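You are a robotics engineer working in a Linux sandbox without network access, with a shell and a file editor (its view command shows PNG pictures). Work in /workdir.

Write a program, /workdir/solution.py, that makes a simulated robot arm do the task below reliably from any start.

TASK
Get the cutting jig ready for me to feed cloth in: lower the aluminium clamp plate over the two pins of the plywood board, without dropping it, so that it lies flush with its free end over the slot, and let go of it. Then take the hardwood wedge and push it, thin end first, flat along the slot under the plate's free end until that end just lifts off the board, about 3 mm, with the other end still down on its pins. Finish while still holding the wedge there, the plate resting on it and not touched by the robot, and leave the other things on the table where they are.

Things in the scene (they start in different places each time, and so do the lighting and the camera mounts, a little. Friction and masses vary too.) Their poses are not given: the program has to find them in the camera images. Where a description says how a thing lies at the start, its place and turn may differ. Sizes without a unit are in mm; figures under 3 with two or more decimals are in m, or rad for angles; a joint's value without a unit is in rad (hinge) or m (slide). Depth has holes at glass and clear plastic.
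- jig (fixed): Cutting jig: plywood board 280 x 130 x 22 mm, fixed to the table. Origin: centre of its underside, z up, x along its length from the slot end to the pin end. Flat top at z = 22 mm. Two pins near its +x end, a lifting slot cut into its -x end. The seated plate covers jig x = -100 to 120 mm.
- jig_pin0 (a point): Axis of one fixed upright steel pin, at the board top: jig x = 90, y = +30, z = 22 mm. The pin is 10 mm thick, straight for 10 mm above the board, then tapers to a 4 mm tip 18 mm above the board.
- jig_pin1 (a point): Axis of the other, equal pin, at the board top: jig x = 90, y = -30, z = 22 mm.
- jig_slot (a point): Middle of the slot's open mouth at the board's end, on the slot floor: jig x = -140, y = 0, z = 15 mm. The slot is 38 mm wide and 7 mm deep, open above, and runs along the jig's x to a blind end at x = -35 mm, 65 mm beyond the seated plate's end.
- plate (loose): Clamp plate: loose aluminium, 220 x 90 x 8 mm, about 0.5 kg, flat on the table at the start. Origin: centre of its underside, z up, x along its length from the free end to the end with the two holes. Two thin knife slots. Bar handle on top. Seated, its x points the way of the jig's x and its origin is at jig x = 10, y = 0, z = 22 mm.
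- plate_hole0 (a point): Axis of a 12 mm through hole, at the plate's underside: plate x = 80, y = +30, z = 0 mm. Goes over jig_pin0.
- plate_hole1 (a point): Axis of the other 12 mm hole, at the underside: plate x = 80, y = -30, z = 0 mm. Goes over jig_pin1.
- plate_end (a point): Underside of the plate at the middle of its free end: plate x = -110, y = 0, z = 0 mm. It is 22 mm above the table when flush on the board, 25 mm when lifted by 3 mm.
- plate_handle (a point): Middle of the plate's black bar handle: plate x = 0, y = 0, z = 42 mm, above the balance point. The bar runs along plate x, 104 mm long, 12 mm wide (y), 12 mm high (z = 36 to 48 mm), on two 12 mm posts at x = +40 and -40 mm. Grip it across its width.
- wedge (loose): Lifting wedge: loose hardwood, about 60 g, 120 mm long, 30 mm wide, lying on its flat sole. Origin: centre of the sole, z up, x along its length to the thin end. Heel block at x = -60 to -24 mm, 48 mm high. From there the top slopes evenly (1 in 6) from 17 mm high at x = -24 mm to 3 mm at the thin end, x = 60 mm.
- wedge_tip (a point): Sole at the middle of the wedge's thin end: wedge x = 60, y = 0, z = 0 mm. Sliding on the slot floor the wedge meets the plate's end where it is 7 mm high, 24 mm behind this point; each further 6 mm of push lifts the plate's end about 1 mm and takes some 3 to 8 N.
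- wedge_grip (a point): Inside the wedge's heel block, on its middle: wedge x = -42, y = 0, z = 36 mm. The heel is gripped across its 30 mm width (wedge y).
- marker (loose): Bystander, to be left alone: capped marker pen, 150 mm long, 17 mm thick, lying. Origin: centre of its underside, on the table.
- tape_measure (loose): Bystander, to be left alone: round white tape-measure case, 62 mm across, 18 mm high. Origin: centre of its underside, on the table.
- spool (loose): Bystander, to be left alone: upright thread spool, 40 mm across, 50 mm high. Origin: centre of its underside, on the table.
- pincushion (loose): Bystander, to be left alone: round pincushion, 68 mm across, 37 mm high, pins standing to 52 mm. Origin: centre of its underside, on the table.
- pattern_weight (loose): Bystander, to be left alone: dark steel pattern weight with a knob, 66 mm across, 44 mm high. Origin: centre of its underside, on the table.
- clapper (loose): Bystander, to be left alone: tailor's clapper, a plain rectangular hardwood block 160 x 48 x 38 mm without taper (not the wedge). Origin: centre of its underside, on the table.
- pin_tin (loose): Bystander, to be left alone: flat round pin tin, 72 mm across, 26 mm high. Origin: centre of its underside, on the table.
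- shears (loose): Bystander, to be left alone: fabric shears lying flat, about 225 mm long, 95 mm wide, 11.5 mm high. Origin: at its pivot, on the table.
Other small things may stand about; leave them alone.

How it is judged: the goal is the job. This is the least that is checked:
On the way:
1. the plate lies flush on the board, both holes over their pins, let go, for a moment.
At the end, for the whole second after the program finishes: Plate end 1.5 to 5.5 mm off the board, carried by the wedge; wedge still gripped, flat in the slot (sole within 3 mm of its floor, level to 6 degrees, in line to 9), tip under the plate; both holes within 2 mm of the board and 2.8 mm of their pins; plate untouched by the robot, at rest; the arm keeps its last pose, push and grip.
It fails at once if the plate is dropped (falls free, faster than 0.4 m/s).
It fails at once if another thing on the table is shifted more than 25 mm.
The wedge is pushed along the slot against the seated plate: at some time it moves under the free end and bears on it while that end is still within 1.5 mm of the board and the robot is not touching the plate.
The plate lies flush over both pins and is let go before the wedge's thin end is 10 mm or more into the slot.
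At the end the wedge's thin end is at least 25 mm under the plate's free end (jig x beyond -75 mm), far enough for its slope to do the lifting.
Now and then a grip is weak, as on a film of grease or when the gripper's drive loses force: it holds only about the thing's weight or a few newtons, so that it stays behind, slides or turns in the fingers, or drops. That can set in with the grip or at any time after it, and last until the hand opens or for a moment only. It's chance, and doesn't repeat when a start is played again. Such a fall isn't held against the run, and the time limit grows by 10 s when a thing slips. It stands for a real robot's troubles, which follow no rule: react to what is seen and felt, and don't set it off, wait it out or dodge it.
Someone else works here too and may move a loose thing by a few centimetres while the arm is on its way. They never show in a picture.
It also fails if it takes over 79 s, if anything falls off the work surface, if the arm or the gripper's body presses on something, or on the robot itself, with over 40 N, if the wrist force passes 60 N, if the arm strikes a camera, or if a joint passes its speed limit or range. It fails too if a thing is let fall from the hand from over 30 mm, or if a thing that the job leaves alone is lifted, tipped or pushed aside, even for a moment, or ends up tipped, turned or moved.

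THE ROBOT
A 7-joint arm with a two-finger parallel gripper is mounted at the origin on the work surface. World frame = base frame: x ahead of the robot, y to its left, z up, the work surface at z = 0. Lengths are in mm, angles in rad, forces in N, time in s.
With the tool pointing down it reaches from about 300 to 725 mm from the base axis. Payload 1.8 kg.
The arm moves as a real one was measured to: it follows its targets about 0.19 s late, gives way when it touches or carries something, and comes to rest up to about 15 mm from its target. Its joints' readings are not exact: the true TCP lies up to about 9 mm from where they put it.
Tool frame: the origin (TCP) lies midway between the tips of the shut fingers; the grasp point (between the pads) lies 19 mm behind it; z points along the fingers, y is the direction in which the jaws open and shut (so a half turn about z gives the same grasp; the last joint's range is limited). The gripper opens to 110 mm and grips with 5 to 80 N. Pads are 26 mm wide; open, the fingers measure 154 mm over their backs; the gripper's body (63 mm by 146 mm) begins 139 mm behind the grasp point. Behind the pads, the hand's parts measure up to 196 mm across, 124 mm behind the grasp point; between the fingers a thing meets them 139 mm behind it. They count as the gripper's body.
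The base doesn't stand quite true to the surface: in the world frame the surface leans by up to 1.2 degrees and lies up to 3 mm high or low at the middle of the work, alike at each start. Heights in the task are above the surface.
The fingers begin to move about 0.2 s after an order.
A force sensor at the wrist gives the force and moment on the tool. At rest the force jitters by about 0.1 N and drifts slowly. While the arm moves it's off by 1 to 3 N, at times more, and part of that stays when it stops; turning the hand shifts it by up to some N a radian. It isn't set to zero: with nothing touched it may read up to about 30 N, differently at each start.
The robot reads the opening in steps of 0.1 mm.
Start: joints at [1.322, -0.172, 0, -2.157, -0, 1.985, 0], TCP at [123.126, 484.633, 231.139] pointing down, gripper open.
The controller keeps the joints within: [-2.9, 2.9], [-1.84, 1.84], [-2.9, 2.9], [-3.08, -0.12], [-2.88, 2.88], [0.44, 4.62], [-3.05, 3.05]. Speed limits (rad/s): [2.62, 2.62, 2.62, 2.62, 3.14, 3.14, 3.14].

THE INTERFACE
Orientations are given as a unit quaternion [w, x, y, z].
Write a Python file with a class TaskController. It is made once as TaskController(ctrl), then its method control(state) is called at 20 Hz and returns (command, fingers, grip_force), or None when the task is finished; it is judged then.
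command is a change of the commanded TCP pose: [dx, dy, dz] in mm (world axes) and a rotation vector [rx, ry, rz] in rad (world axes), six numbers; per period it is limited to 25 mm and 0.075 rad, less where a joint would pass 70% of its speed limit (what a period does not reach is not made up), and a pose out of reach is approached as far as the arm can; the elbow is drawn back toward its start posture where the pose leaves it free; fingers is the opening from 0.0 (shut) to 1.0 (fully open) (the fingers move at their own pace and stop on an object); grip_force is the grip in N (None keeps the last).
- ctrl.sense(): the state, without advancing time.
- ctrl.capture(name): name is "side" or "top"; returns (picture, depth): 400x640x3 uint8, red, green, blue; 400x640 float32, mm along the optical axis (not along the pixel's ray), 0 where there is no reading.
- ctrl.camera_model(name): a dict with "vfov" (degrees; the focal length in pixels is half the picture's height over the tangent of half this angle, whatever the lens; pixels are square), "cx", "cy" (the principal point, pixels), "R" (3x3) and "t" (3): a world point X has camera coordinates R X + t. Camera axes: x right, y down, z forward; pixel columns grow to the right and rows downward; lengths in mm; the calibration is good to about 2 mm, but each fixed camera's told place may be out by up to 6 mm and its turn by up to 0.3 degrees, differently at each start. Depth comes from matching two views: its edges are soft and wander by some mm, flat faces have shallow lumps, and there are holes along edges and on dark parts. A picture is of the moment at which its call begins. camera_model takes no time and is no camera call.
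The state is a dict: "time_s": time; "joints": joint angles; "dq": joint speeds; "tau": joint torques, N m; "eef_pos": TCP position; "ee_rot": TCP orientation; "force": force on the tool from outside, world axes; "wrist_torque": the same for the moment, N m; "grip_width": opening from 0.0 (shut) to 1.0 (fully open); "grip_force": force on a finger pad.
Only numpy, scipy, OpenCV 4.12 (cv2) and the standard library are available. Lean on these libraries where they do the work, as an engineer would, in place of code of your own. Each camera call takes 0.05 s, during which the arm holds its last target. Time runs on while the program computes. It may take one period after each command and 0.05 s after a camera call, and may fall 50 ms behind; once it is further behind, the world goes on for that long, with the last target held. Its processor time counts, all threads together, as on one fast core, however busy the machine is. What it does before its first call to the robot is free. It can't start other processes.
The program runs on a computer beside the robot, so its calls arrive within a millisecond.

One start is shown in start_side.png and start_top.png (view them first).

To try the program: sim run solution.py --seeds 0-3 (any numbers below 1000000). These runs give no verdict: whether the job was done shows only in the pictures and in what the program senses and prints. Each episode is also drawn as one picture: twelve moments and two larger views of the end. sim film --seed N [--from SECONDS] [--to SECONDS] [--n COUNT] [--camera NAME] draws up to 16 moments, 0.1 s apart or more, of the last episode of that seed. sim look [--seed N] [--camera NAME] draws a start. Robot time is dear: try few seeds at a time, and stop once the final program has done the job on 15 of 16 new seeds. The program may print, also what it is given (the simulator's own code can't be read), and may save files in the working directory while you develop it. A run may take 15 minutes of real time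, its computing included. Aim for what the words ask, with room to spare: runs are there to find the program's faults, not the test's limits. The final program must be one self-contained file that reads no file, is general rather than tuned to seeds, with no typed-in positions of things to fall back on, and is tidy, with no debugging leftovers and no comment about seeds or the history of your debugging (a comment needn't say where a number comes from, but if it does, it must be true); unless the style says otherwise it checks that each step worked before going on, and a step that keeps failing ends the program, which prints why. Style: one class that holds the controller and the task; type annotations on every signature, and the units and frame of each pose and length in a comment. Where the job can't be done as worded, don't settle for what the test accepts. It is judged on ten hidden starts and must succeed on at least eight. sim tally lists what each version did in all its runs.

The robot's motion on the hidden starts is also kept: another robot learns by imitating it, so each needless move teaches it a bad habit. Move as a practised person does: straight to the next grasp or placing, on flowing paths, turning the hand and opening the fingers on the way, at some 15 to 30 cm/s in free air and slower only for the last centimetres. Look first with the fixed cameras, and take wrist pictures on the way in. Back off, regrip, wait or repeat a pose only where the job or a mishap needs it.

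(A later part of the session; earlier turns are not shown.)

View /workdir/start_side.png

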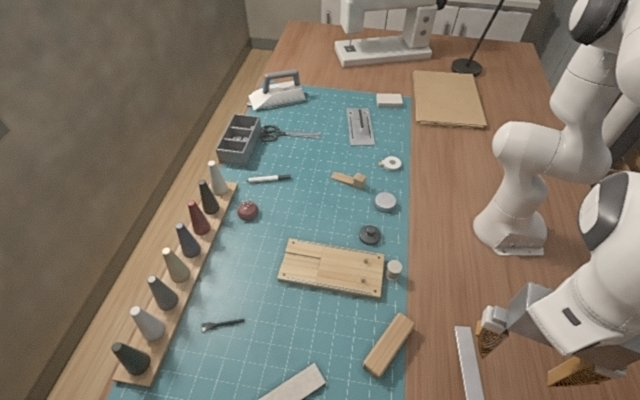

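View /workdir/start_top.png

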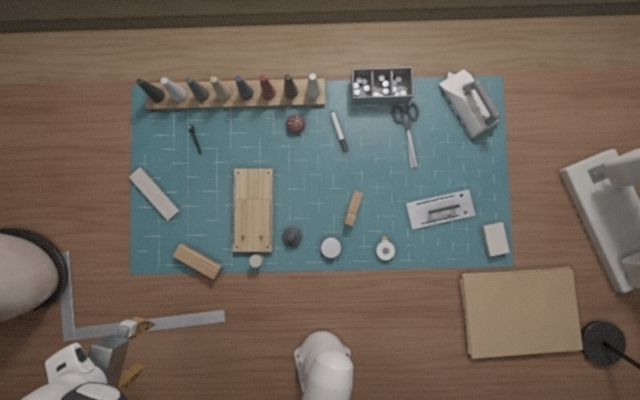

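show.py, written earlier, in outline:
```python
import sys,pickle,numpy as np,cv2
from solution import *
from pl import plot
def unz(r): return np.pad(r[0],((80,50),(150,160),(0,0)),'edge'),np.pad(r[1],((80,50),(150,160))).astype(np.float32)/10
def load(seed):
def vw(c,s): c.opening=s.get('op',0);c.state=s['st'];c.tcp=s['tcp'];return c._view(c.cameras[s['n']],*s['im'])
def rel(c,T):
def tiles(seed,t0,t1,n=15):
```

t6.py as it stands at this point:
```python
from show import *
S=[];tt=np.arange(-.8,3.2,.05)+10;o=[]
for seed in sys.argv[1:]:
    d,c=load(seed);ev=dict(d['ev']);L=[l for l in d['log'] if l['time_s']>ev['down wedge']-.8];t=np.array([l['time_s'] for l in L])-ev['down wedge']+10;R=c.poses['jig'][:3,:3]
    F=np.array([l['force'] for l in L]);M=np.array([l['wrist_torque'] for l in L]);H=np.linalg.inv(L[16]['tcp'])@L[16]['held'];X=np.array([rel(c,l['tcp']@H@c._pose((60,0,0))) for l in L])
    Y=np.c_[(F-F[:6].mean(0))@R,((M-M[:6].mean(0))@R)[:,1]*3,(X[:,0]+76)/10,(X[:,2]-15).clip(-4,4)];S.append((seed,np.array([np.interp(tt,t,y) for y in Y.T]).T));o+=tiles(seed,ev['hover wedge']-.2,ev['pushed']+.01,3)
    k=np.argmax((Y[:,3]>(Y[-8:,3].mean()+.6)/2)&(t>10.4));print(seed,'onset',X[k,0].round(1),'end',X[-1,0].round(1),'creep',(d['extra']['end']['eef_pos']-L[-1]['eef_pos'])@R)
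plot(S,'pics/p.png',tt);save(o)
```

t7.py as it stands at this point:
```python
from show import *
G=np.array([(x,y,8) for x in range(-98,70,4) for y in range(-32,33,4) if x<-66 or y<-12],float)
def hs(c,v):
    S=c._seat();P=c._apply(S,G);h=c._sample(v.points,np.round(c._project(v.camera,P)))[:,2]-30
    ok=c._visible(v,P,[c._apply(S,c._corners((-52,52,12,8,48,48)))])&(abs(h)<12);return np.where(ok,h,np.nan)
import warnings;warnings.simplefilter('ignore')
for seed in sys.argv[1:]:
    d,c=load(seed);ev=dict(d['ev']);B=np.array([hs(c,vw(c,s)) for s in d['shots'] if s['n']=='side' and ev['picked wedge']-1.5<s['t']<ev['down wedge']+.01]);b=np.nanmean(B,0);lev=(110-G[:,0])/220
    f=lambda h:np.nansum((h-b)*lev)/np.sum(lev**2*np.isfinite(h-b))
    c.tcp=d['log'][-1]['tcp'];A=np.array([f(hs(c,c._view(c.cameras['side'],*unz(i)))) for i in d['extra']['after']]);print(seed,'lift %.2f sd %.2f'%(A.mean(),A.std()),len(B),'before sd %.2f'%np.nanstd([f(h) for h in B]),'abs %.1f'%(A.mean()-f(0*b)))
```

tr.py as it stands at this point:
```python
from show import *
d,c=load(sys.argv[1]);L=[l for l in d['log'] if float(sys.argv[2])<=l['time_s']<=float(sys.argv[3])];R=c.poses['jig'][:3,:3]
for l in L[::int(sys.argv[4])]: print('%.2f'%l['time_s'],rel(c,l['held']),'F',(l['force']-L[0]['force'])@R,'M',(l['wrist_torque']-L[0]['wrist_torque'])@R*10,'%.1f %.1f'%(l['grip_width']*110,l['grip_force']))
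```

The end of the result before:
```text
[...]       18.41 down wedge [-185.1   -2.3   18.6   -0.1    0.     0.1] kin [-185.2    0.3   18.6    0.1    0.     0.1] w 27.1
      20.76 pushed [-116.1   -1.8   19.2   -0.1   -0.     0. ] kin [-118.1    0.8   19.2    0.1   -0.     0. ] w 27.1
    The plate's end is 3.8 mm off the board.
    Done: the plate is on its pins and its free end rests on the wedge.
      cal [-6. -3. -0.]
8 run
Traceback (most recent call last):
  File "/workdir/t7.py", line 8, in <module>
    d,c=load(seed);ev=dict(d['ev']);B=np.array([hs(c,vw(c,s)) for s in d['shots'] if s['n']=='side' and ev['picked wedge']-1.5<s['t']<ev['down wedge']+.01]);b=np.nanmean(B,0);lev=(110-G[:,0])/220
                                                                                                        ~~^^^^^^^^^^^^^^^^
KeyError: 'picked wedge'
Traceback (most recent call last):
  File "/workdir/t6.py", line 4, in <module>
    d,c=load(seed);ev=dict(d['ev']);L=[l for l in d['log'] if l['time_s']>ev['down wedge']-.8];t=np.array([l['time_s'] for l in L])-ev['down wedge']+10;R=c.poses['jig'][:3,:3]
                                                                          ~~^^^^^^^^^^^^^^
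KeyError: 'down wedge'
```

```bash
cd /workdir; cat > t8.py <<'E'
from show import *
R=[]
for seed in sys.argv[1:]:
    d,c=load(seed);r=[]
    for s in d['shots'][:2]:
        im=cv2.resize(s['im'][0][80:310,150:480],None,fx=3,fy=3,interpolation=cv2.INTER_CUBIC)
        for n,g,_,_,(T,m) in d['shots'][1]['fits']:
            if s['n']=='top': print(seed,n,g[:2,3],T[:2,3],round(m,2))
            for X,col in((g,(0,0,255)),(T,(255,0,0))): cv2.polylines(im,[cv2.convexHull(np.int32((c._project(c.cameras[s['n']],c._apply(X,c._corners(PARTS[n][0])))-(149.67,79.67))*3))],True,col)
        r.append(im)
    R.append(np.hstack(r))
cv2.imwrite('pics/z.png',np.vstack(R)[...,::-1])
E
python3 t8.py 9 12 15; python3 t6.py 10 11 13 14 16; python3 t7.py 10 11 13 14 16; python3 t8.py 9 12 15 >/dev/null
```

View /workdir/pics/z.png

View /workdir/pics/p.png

```text
9 jig [580. 212.] [580.6 212.7] 1.0
9 jig [580. 212.] [580.6 212.7] 1.0
9 plate [ 896. -236.] [ 891.6 -229.1] 0.6
9 plate [ 896. -236.] [ 891.7 -229.2] 0.6
9 wedge [ 612. -104.] [ 617.1 -100.8] 0.9
9 wedge [ 612. -104.] [ 611.5 -104.5] 1.0
9 jig [572.7 212.8] [572.8 215.8] 1.0
9 plate [ 892.6 -228.3] [ 885.3 -219.5] 0.52
9 wedge [ 601.2 -102.8] [ 604.2 -100.8] 1.0
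9 jig [580.6 212.7] [576.7 214.3] 1.0
9 plate [ 891.7 -229.2] [ 888.4 -225.1] 0.58
9 wedge [ 611.5 -104.5] [ 608.1 -102.6] 1.0
12 jig [528. 180.] [529.5 181.2] 0.96
12 jig [528. 180.] [529.5 181.2] 0.96
12 plate [100. 444.] [109.9 441.5] 0.01
12 plate [100. 444.] [109.4 435.9] 0.02
15 jig [548. 132.] [549.2 133.6] 1.0
15 jig [548. 132.] [549.2 133.6] 1.0
15 plate [ 896. -228.] [ 906.3 -223.8] 0.5
15 plate [ 896. -228.] [ 906.5 -223.4] 0.52
15 wedge [452. -88.] [454.5 -85.9] 1.0
15 wedge [452. -88.] [452.9 -87.6] 1.0
15 jig [549.3 129.6] [546.3 132.2] 0.9
15 plate [ 907.4 -278.6] [ 924.2 -280. ] 0.44
10 onset -74.0 end -53.6 creep [-0.  0.  0.]
11 onset -84.8 end -61.9 creep [ 0.  0. -0.]
13 onset -87.2 end -63.1 creep [ 0.3  0.1 -0. ]
14 onset -79.4 end -59.5 creep [ 0.   0.1 -0. ]
16 onset -79.6 end -58.0 creep [-0. -0.  0.]
10 lift 3.05 sd 0.59 19 before sd 0.79 abs 2.1
11 lift 3.66 sd 0.40 17 before sd 0.75 abs 2.9
13 lift 3.76 sd 0.70 25 before sd 0.67 abs 3.0
14 lift 3.30 sd 0.61 11 before sd 0.43 abs 2.7
16 lift 3.53 sd 0.63 14 before sd 0.67 abs 1.2
```

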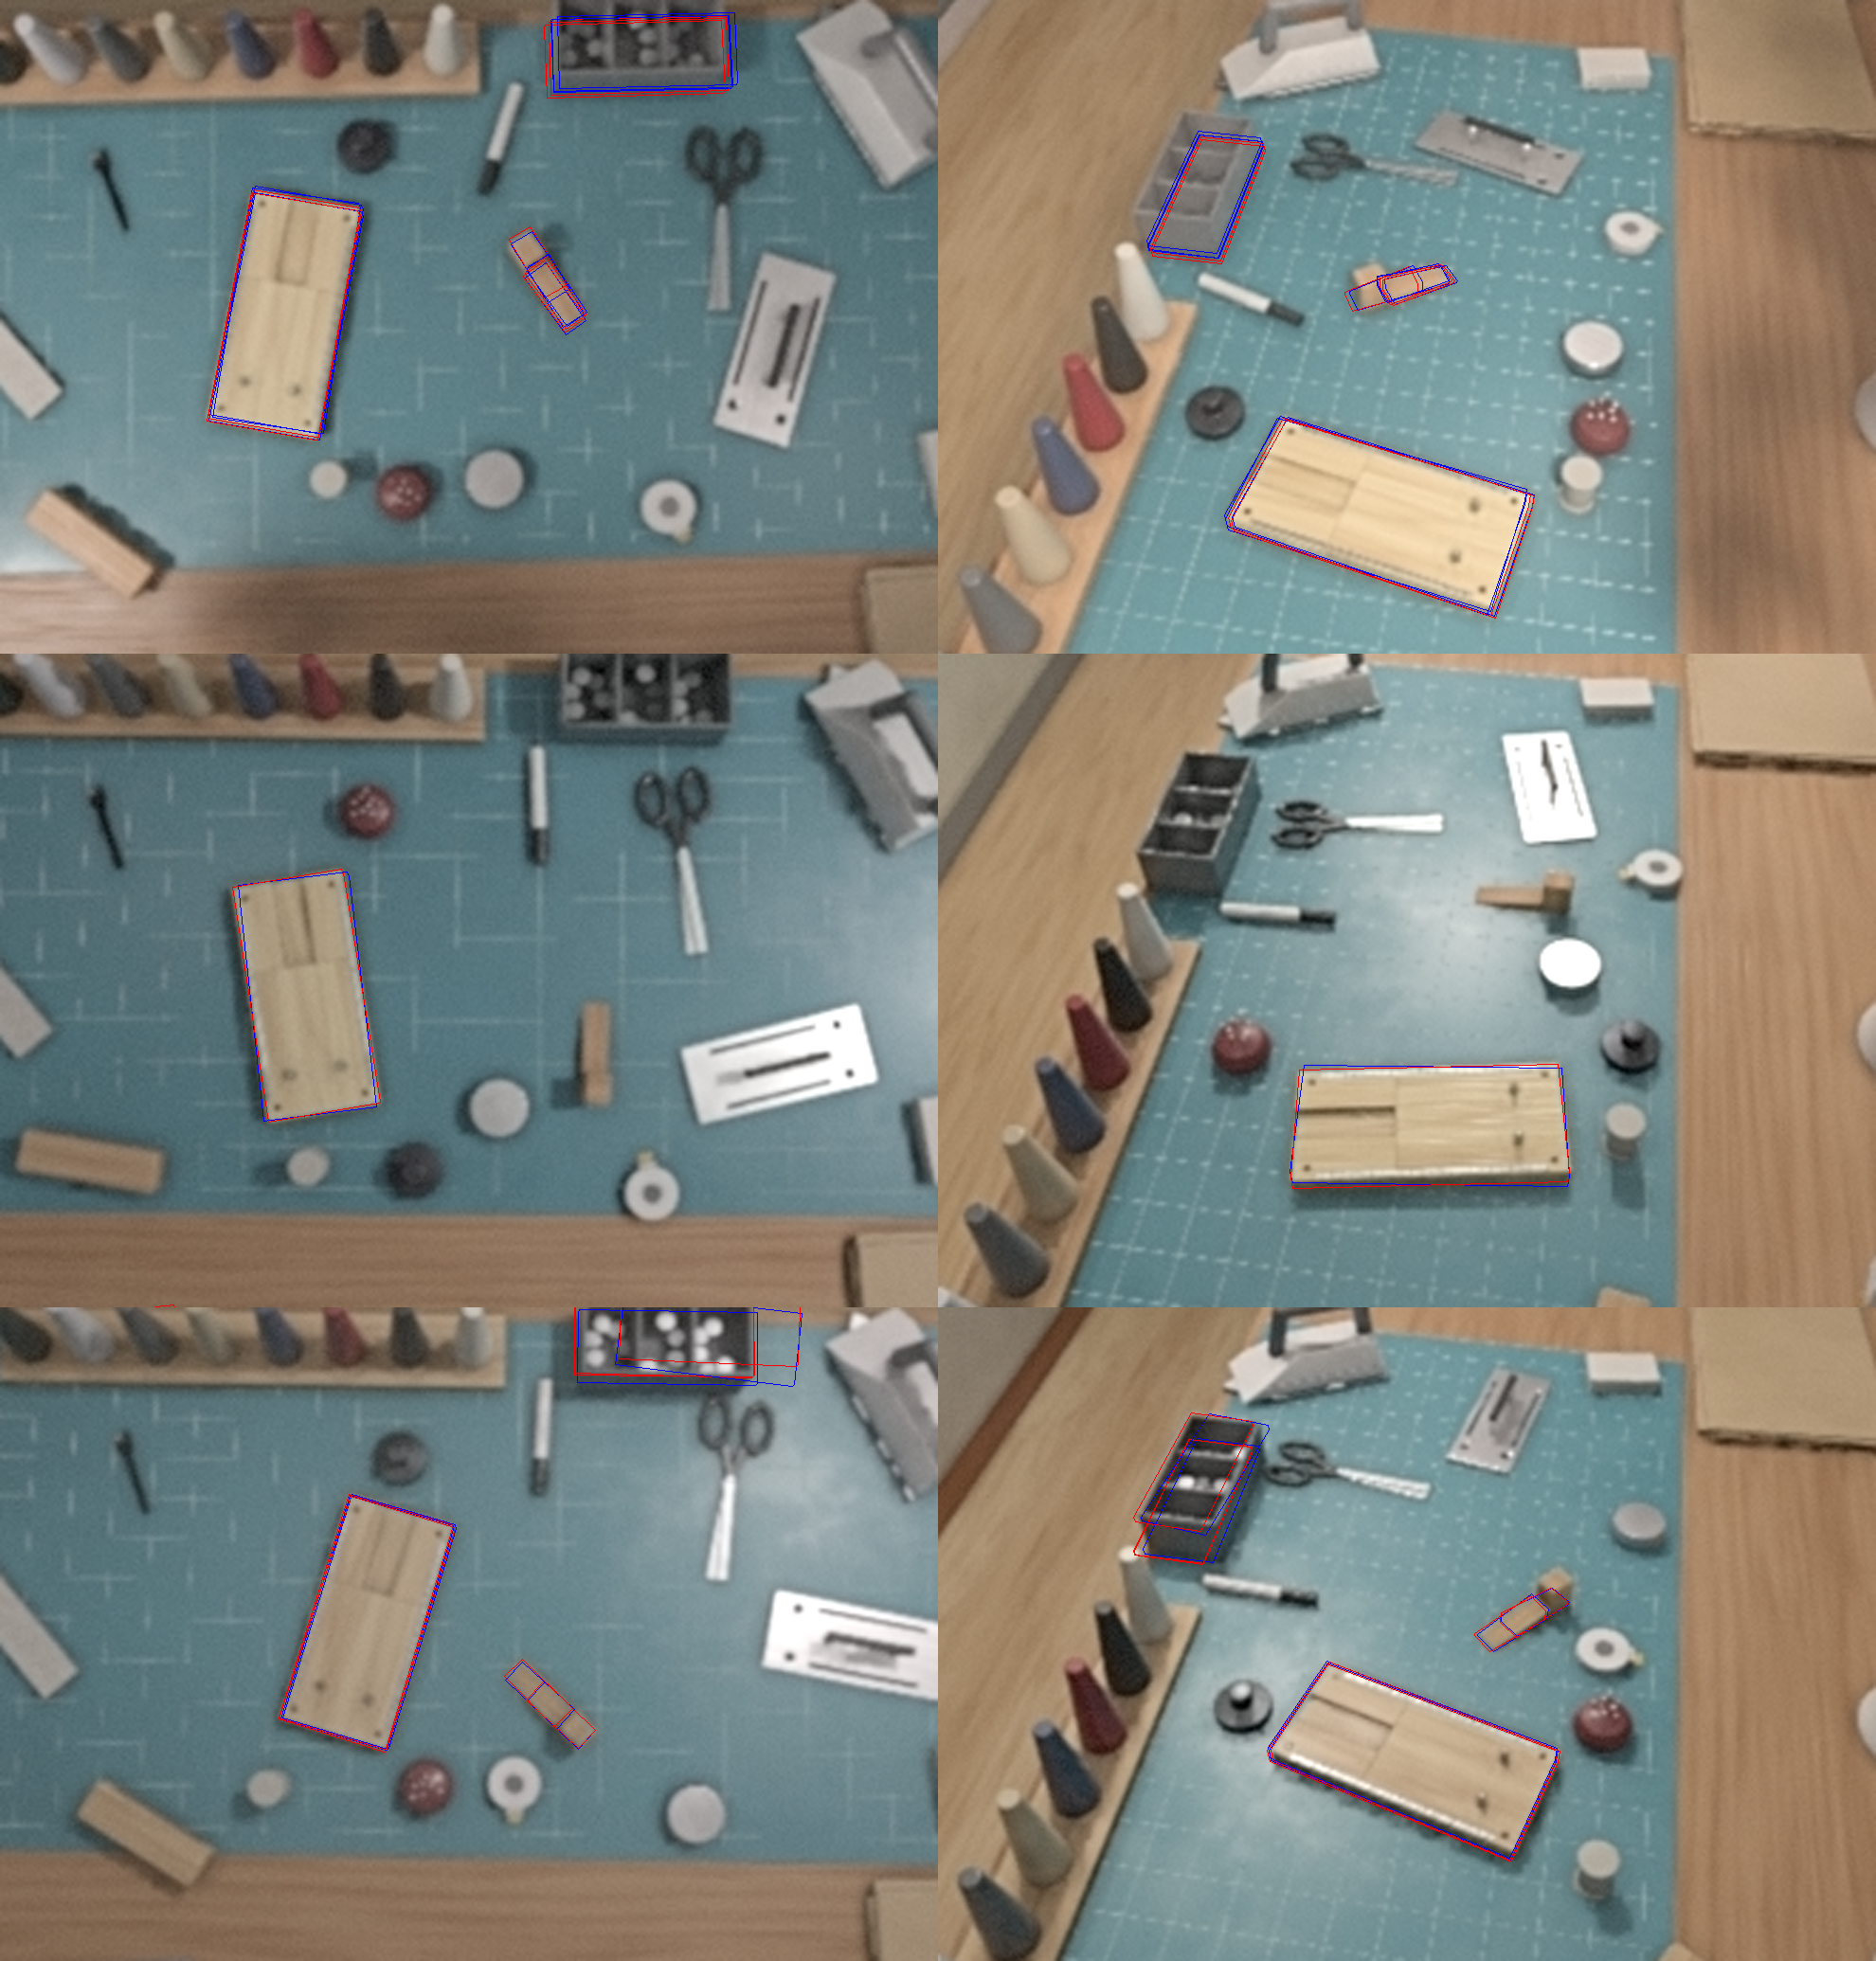

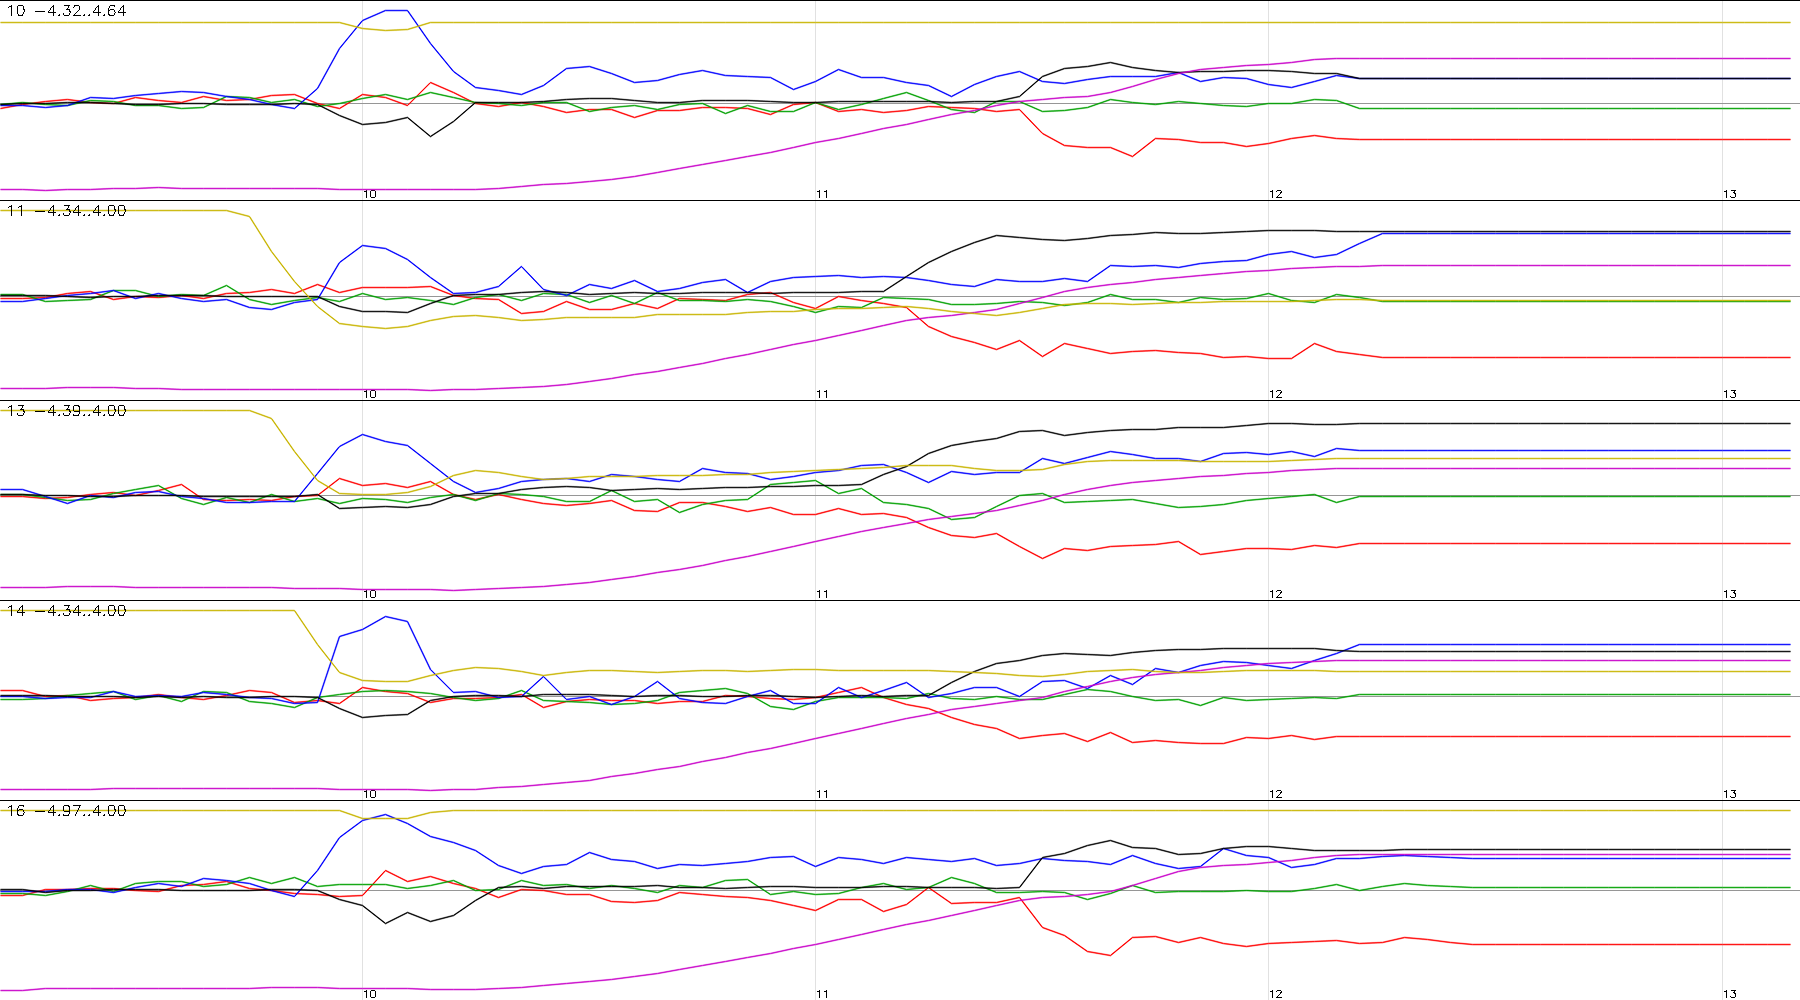

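```bash
cd /workdir; cat > t9.py <<'E'
from show import *
def dz(c,v,name,T,P):
    P=c._apply(T,P);ok=c._visible(v,P,[]);G=c._sample(v.points,np.round(c._project(v.camera,P)))-P;n=T[:3,:3]@([1/6,0,1] if name=='wedge' else [0,0,1]);return np.mean((G@n)[ok]) if ok.sum()>4 else np.nan
for seed in sys.argv[1:]:
    d,c=load(seed);ev={};[ev.setdefault(k,t) for k,t in d['ev']];o=[dz(c,vw(c,s),'jig',c.poses['jig'],FACES['jig']) for s in d['shots'][:2]];print(seed,'jig',np.array(o),end=' ')
    for n,z in(('plate',22),('wedge',15)):
        L=[l for l in d['log'] if l['time_s']>ev['picked '+n]-.001][0];H=np.linalg.inv(L['tcp'])@L['held'];l=[l for l in d['log'] if l['time_s']>=ev['down '+n]][0]
        S=[s for s in d['shots'] if ev['picked '+n]<s['t']<ev['hover '+n]+.01][-4:]+[s for s in d['shots'] if n=='plate' and abs(s['t']-ev['down '+n])<.02];r=[]
        for s in S:
            T=s['fits'][0][4][0];r.append(dz(c,vw(c,s),n,T,FACES[n])+T[2,3]-(s['tcp']@H)[2,3])
        print(n,'r %.0f>%.0f touch %.1f depth'%(np.hypot(*L['tcp'][:2,3]),np.hypot(*l['tcp'][:2,3]),z-(l['tcp']@H)[2,3]),np.array(r),end=' | ')
    print((d['table'][2,:2]*1000))
E
python3 t9.py 1 2 3 4 5 6 7 8 10 11 13 14 16; python3 tr.py 13 9.9 11.2 2; python3 tr.py 16 15.9 17.5 2
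```

```text
1 jig [-1.8  0.3] plate r 640>594 touch 0.2 depth [-0.6 -0.8 -1.6 -1.3 -0.2] | wedge r 617>818 touch 0.5 depth [-2.8 -1.9 -1.2 -2.7] | [-4.6 -9.7]
2 jig [-1.1  0.2] plate r 528>584 touch 0.2 depth [ 0.8  1.2  0.5 -1.6 -1.7] | wedge r 603>788 touch 0.5 depth [ 0.4 -1.4 -4.1 -5.4] | [ 0.5 -9.1]
3 jig [-0.4 -1.3] plate r 530>518 touch -2.5 depth [-4.5 -3.6 -3.9 -3.1 -2.7] | wedge r 542>720 touch 0.8 depth [-0.6  0.6 -0.4  1.3] | [ -3.5 -15.9]
4 jig [ 0.1 -0.2] plate r 536>540 touch 0.3 depth [-0.3 -2.   0.2  0.4 -0.8] | wedge r 514>730 touch 2.7 depth [-0.5 -2.5 -1.1 -1.6] | [-4.9 -9.4]
5 jig [-0.4  0.9] plate r 552>574 touch 0.2 depth [-2.1  0.4 -1.2 -1.8 -0.3] | wedge r 584>784 touch -0.4 depth [-2.5 -2.7 -3.  -2. ] | [-2.9 -9.1]
6 jig [-2.3 -1.5] plate r 522>567 touch -2.1 depth [-1.  -2.7 -2.5 -1.9 -3. ] | wedge r 686>735 touch -0.7 depth [-2.2 -1.5 -3.7 -2.8] | [ -0.7 -13.2]
7 jig [-1.3  0.8] plate r 578>576 touch -1.4 depth [-1.9 -1.3 -1.3 -2.7 -3.6] | wedge r 595>768 touch 1.2 depth [ 1.8  0.9 -1.1  0.7] | [ -1. -12.]
8 jig [-0.8 -0.5] plate r 619>603 touch -0.6 depth [-1.5 -2.3 -3.1 -2.6 -1.1] | wedge r 620>787 touch 0.3 depth [-1.  -3.5 -1.6  0.5] | [ -4.1 -11.7]
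10 jig [-1.2 -0.3] plate r 600>575 touch 1.6 depth [ 0.7 -0.3  1.5  0.4  0.3] | wedge r 480>771 touch -3.7 depth [-8.2 -8.4 -8.4 -9.2] | [-5.1 -7.1]
11 jig [-0.8 -0.9] plate r 504>513 touch -0.7 depth [-3.  -2.9 -2.2 -0.7 -0.8] | wedge r 601>738 touch 1.4 depth [0.9 1.3 1.2 1.9] | [ -5.9 -10.6]
13 jig [ 0.4 -2.1] plate r 620>596 touch -5.5 depth [-5.7 -7.5 -8.  -7.2 -6.8] | wedge r 590>826 touch -0.0 depth [-2.3  0.5 -2.  -0.1] | [-4.3 -9.7]
14 jig [-1.4  0.8] plate r 482>553 touch -1.4 depth [ 0.1 -2.3 -1.7 -1.6 -0.6] | wedge r 544>759 touch -0.8 depth [-2.7 -4.8 -3.7 -2.2] | [ -2.3 -12. ]
16 jig [0.4 0.8] plate r 534>536 touch -1.2 depth [-0.7 -3.  -3.6 -3.  -2. ] | wedge r 557>765 touch -4.4 depth [-6.2 -7.  -8.7 -6.7] | [ -0.8 -12.5]
9.92 [10.9  0.1 44.5  0.1 -0.1  0.1] F [0. 0. 0.] M [0. 0. 0.] 6.9 55.0
10.02 [10.6  0.3 42.2  0.1 -0.   0.1] F [ 0.1 -0.1 -0.3] M [-0.1  0.3  0.1] 6.9 55.0
10.12 [ 9.8  0.3 38.8  0.1  0.1  0.1] F [-0.2 -0.7  0.3] M [-2.5  1.4 -0.5] 6.9 55.0
10.22 [ 9.1 -0.7 35.2  0.1  0.2  0.1] F [-0.7 -0.9 -0.2] M [-3.4  1.4 -0.6] 6.9 55.0
10.32 [ 9.3 -1.3 31.1  0.1  0.1  0. ] F [ 0.3 -1.2 -0.3] M [-3.5  0.9 -0.4] 6.9 55.0
10.42 [10.3 -1.4 26.7  0.1 -0.   0.1] F [ 1.7 -2.8  3.7] M [-12.1  -1.8  -0.4] 6.9 55.0
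10.57 [10.3 -1.6 26.2  0.  -0.   0.1] F [ 4.3 -1.5 10. ] M [ -4.9 -12.7  -0.2] 6.9 55.0
10.67 [10.3 -1.6 26.3  0.  -0.   0.1] F [ 3.2 -0.6  7.9] M [-3.2 -9.8 -0.2] 6.9 55.0
10.77 [10.2 -1.7 26.4  0.   0.   0.1] F [ 2.5 -0.4  5. ] M [-1.6 -7.9 -0.2] 6.9 55.0
10.92 [10.1 -0.9 26.4  0.   0.   0.2] F [ 0.2 -0.   5.3] M [-0.4 -0.5  0.1] 46.5 0.0
11.02 [ 8.8 -0.1 28.4  0.   0.2  0.2] F [ 0.2 -0.2  4.2] M [-0.3  0.2 -0. ] 53.1 0.0
11.12 [ 7.9  0.  34.2 -0.   0.3  0.2] F [0.3 0.2 4.3] M [-0.4  0.3  0. ] 62.4 0.0
15.91 [-178.3    1.2   28.7   -0.1   -0.1    0.1] F [0. 0. 0.] M [0. 0. 0.] 27.1 55.0
16.01 [-178.4    0.8   25.9   -0.1   -0.     0.1] F [ 0.2 -0.1  0.1] M [-0.1  0.2 -0. ] 27.1 55.0
16.11 [-178.6    0.5   22.6   -0.    -0.     0.1] F [-0.2 -0.1 -0.1] M [-0.2  0.2 -0.1] 27.1 55.0
16.21 [-179.1    0.4   19.4   -0.     0.     0.1] F [-0.2 -0.2  2.6] M [-0.4 -1.1 -0.1] 27.1 55.0
16.36 [-179.8    2.2   19.6    0.2    0.1    0.1] F [1.3 0.2 1.3] M [ 0.  -5.2 -0.1] 27.1 55.0
16.46 [-182.3    2.5   23.5    0.2    0.3    0.2] F [-0.1 -0.3 -0.1] M [-0.1  0.4 -0. ] 27.1 55.0
16.61 [-183.1    1.    30.5    0.    -0.     0.1] F [ 0.  -0.3  0.4] M [-0.3 -0.1 -0. ] 27.1 55.0
16.71 [-184.1    1.3   32.9   -0.    -0.1    0. ] F [-0.1  0.1  0.3] M [-0.3  0.1  0. ] 27.1 55.0
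16.81 [-185.1    2.5   33.5   -0.    -0.     0.1] F [0.2 0.  0.6] M [0.  0.7 0. ] 27.1 55.0
16.91 [-184.8    3.3   32.8   -0.    -0.1    0.1] F [0.4 0.4 0.4] M [ 0.2  0.2 -0.1] 27.1 55.0
17.01 [-184.4    3.2   31.3   -0.    -0.1    0. ] F [ 0.4 -0.2  0.2] M [-0.1  0.1 -0.1] 27.1 55.0
17.11 [-184.5    3.2   28.8   -0.    -0.1    0. ] F [ 0.1 -0.   0.1] M [-0.1  0.2 -0. ] 27.1 55.0
17.21 [-185.     3.1   26.2    0.     0.     0.1] F [-0.1 -0.   2.7] M [ 0.5 -1.2  0. ] 27.1 55.0
17.36 [-185.3    3.5   25.3    0.1    0.     0.1] F [0.  0.2 3.7] M [ 0.7 -2.2 -0.1] 27.1 55.0
17.46 [-185.4    3.    27.2    0.1    0.1    0.1] F [0.4 0.2 1.1] M [ 1.1 -2.4  0.1] 27.1 55.0
```

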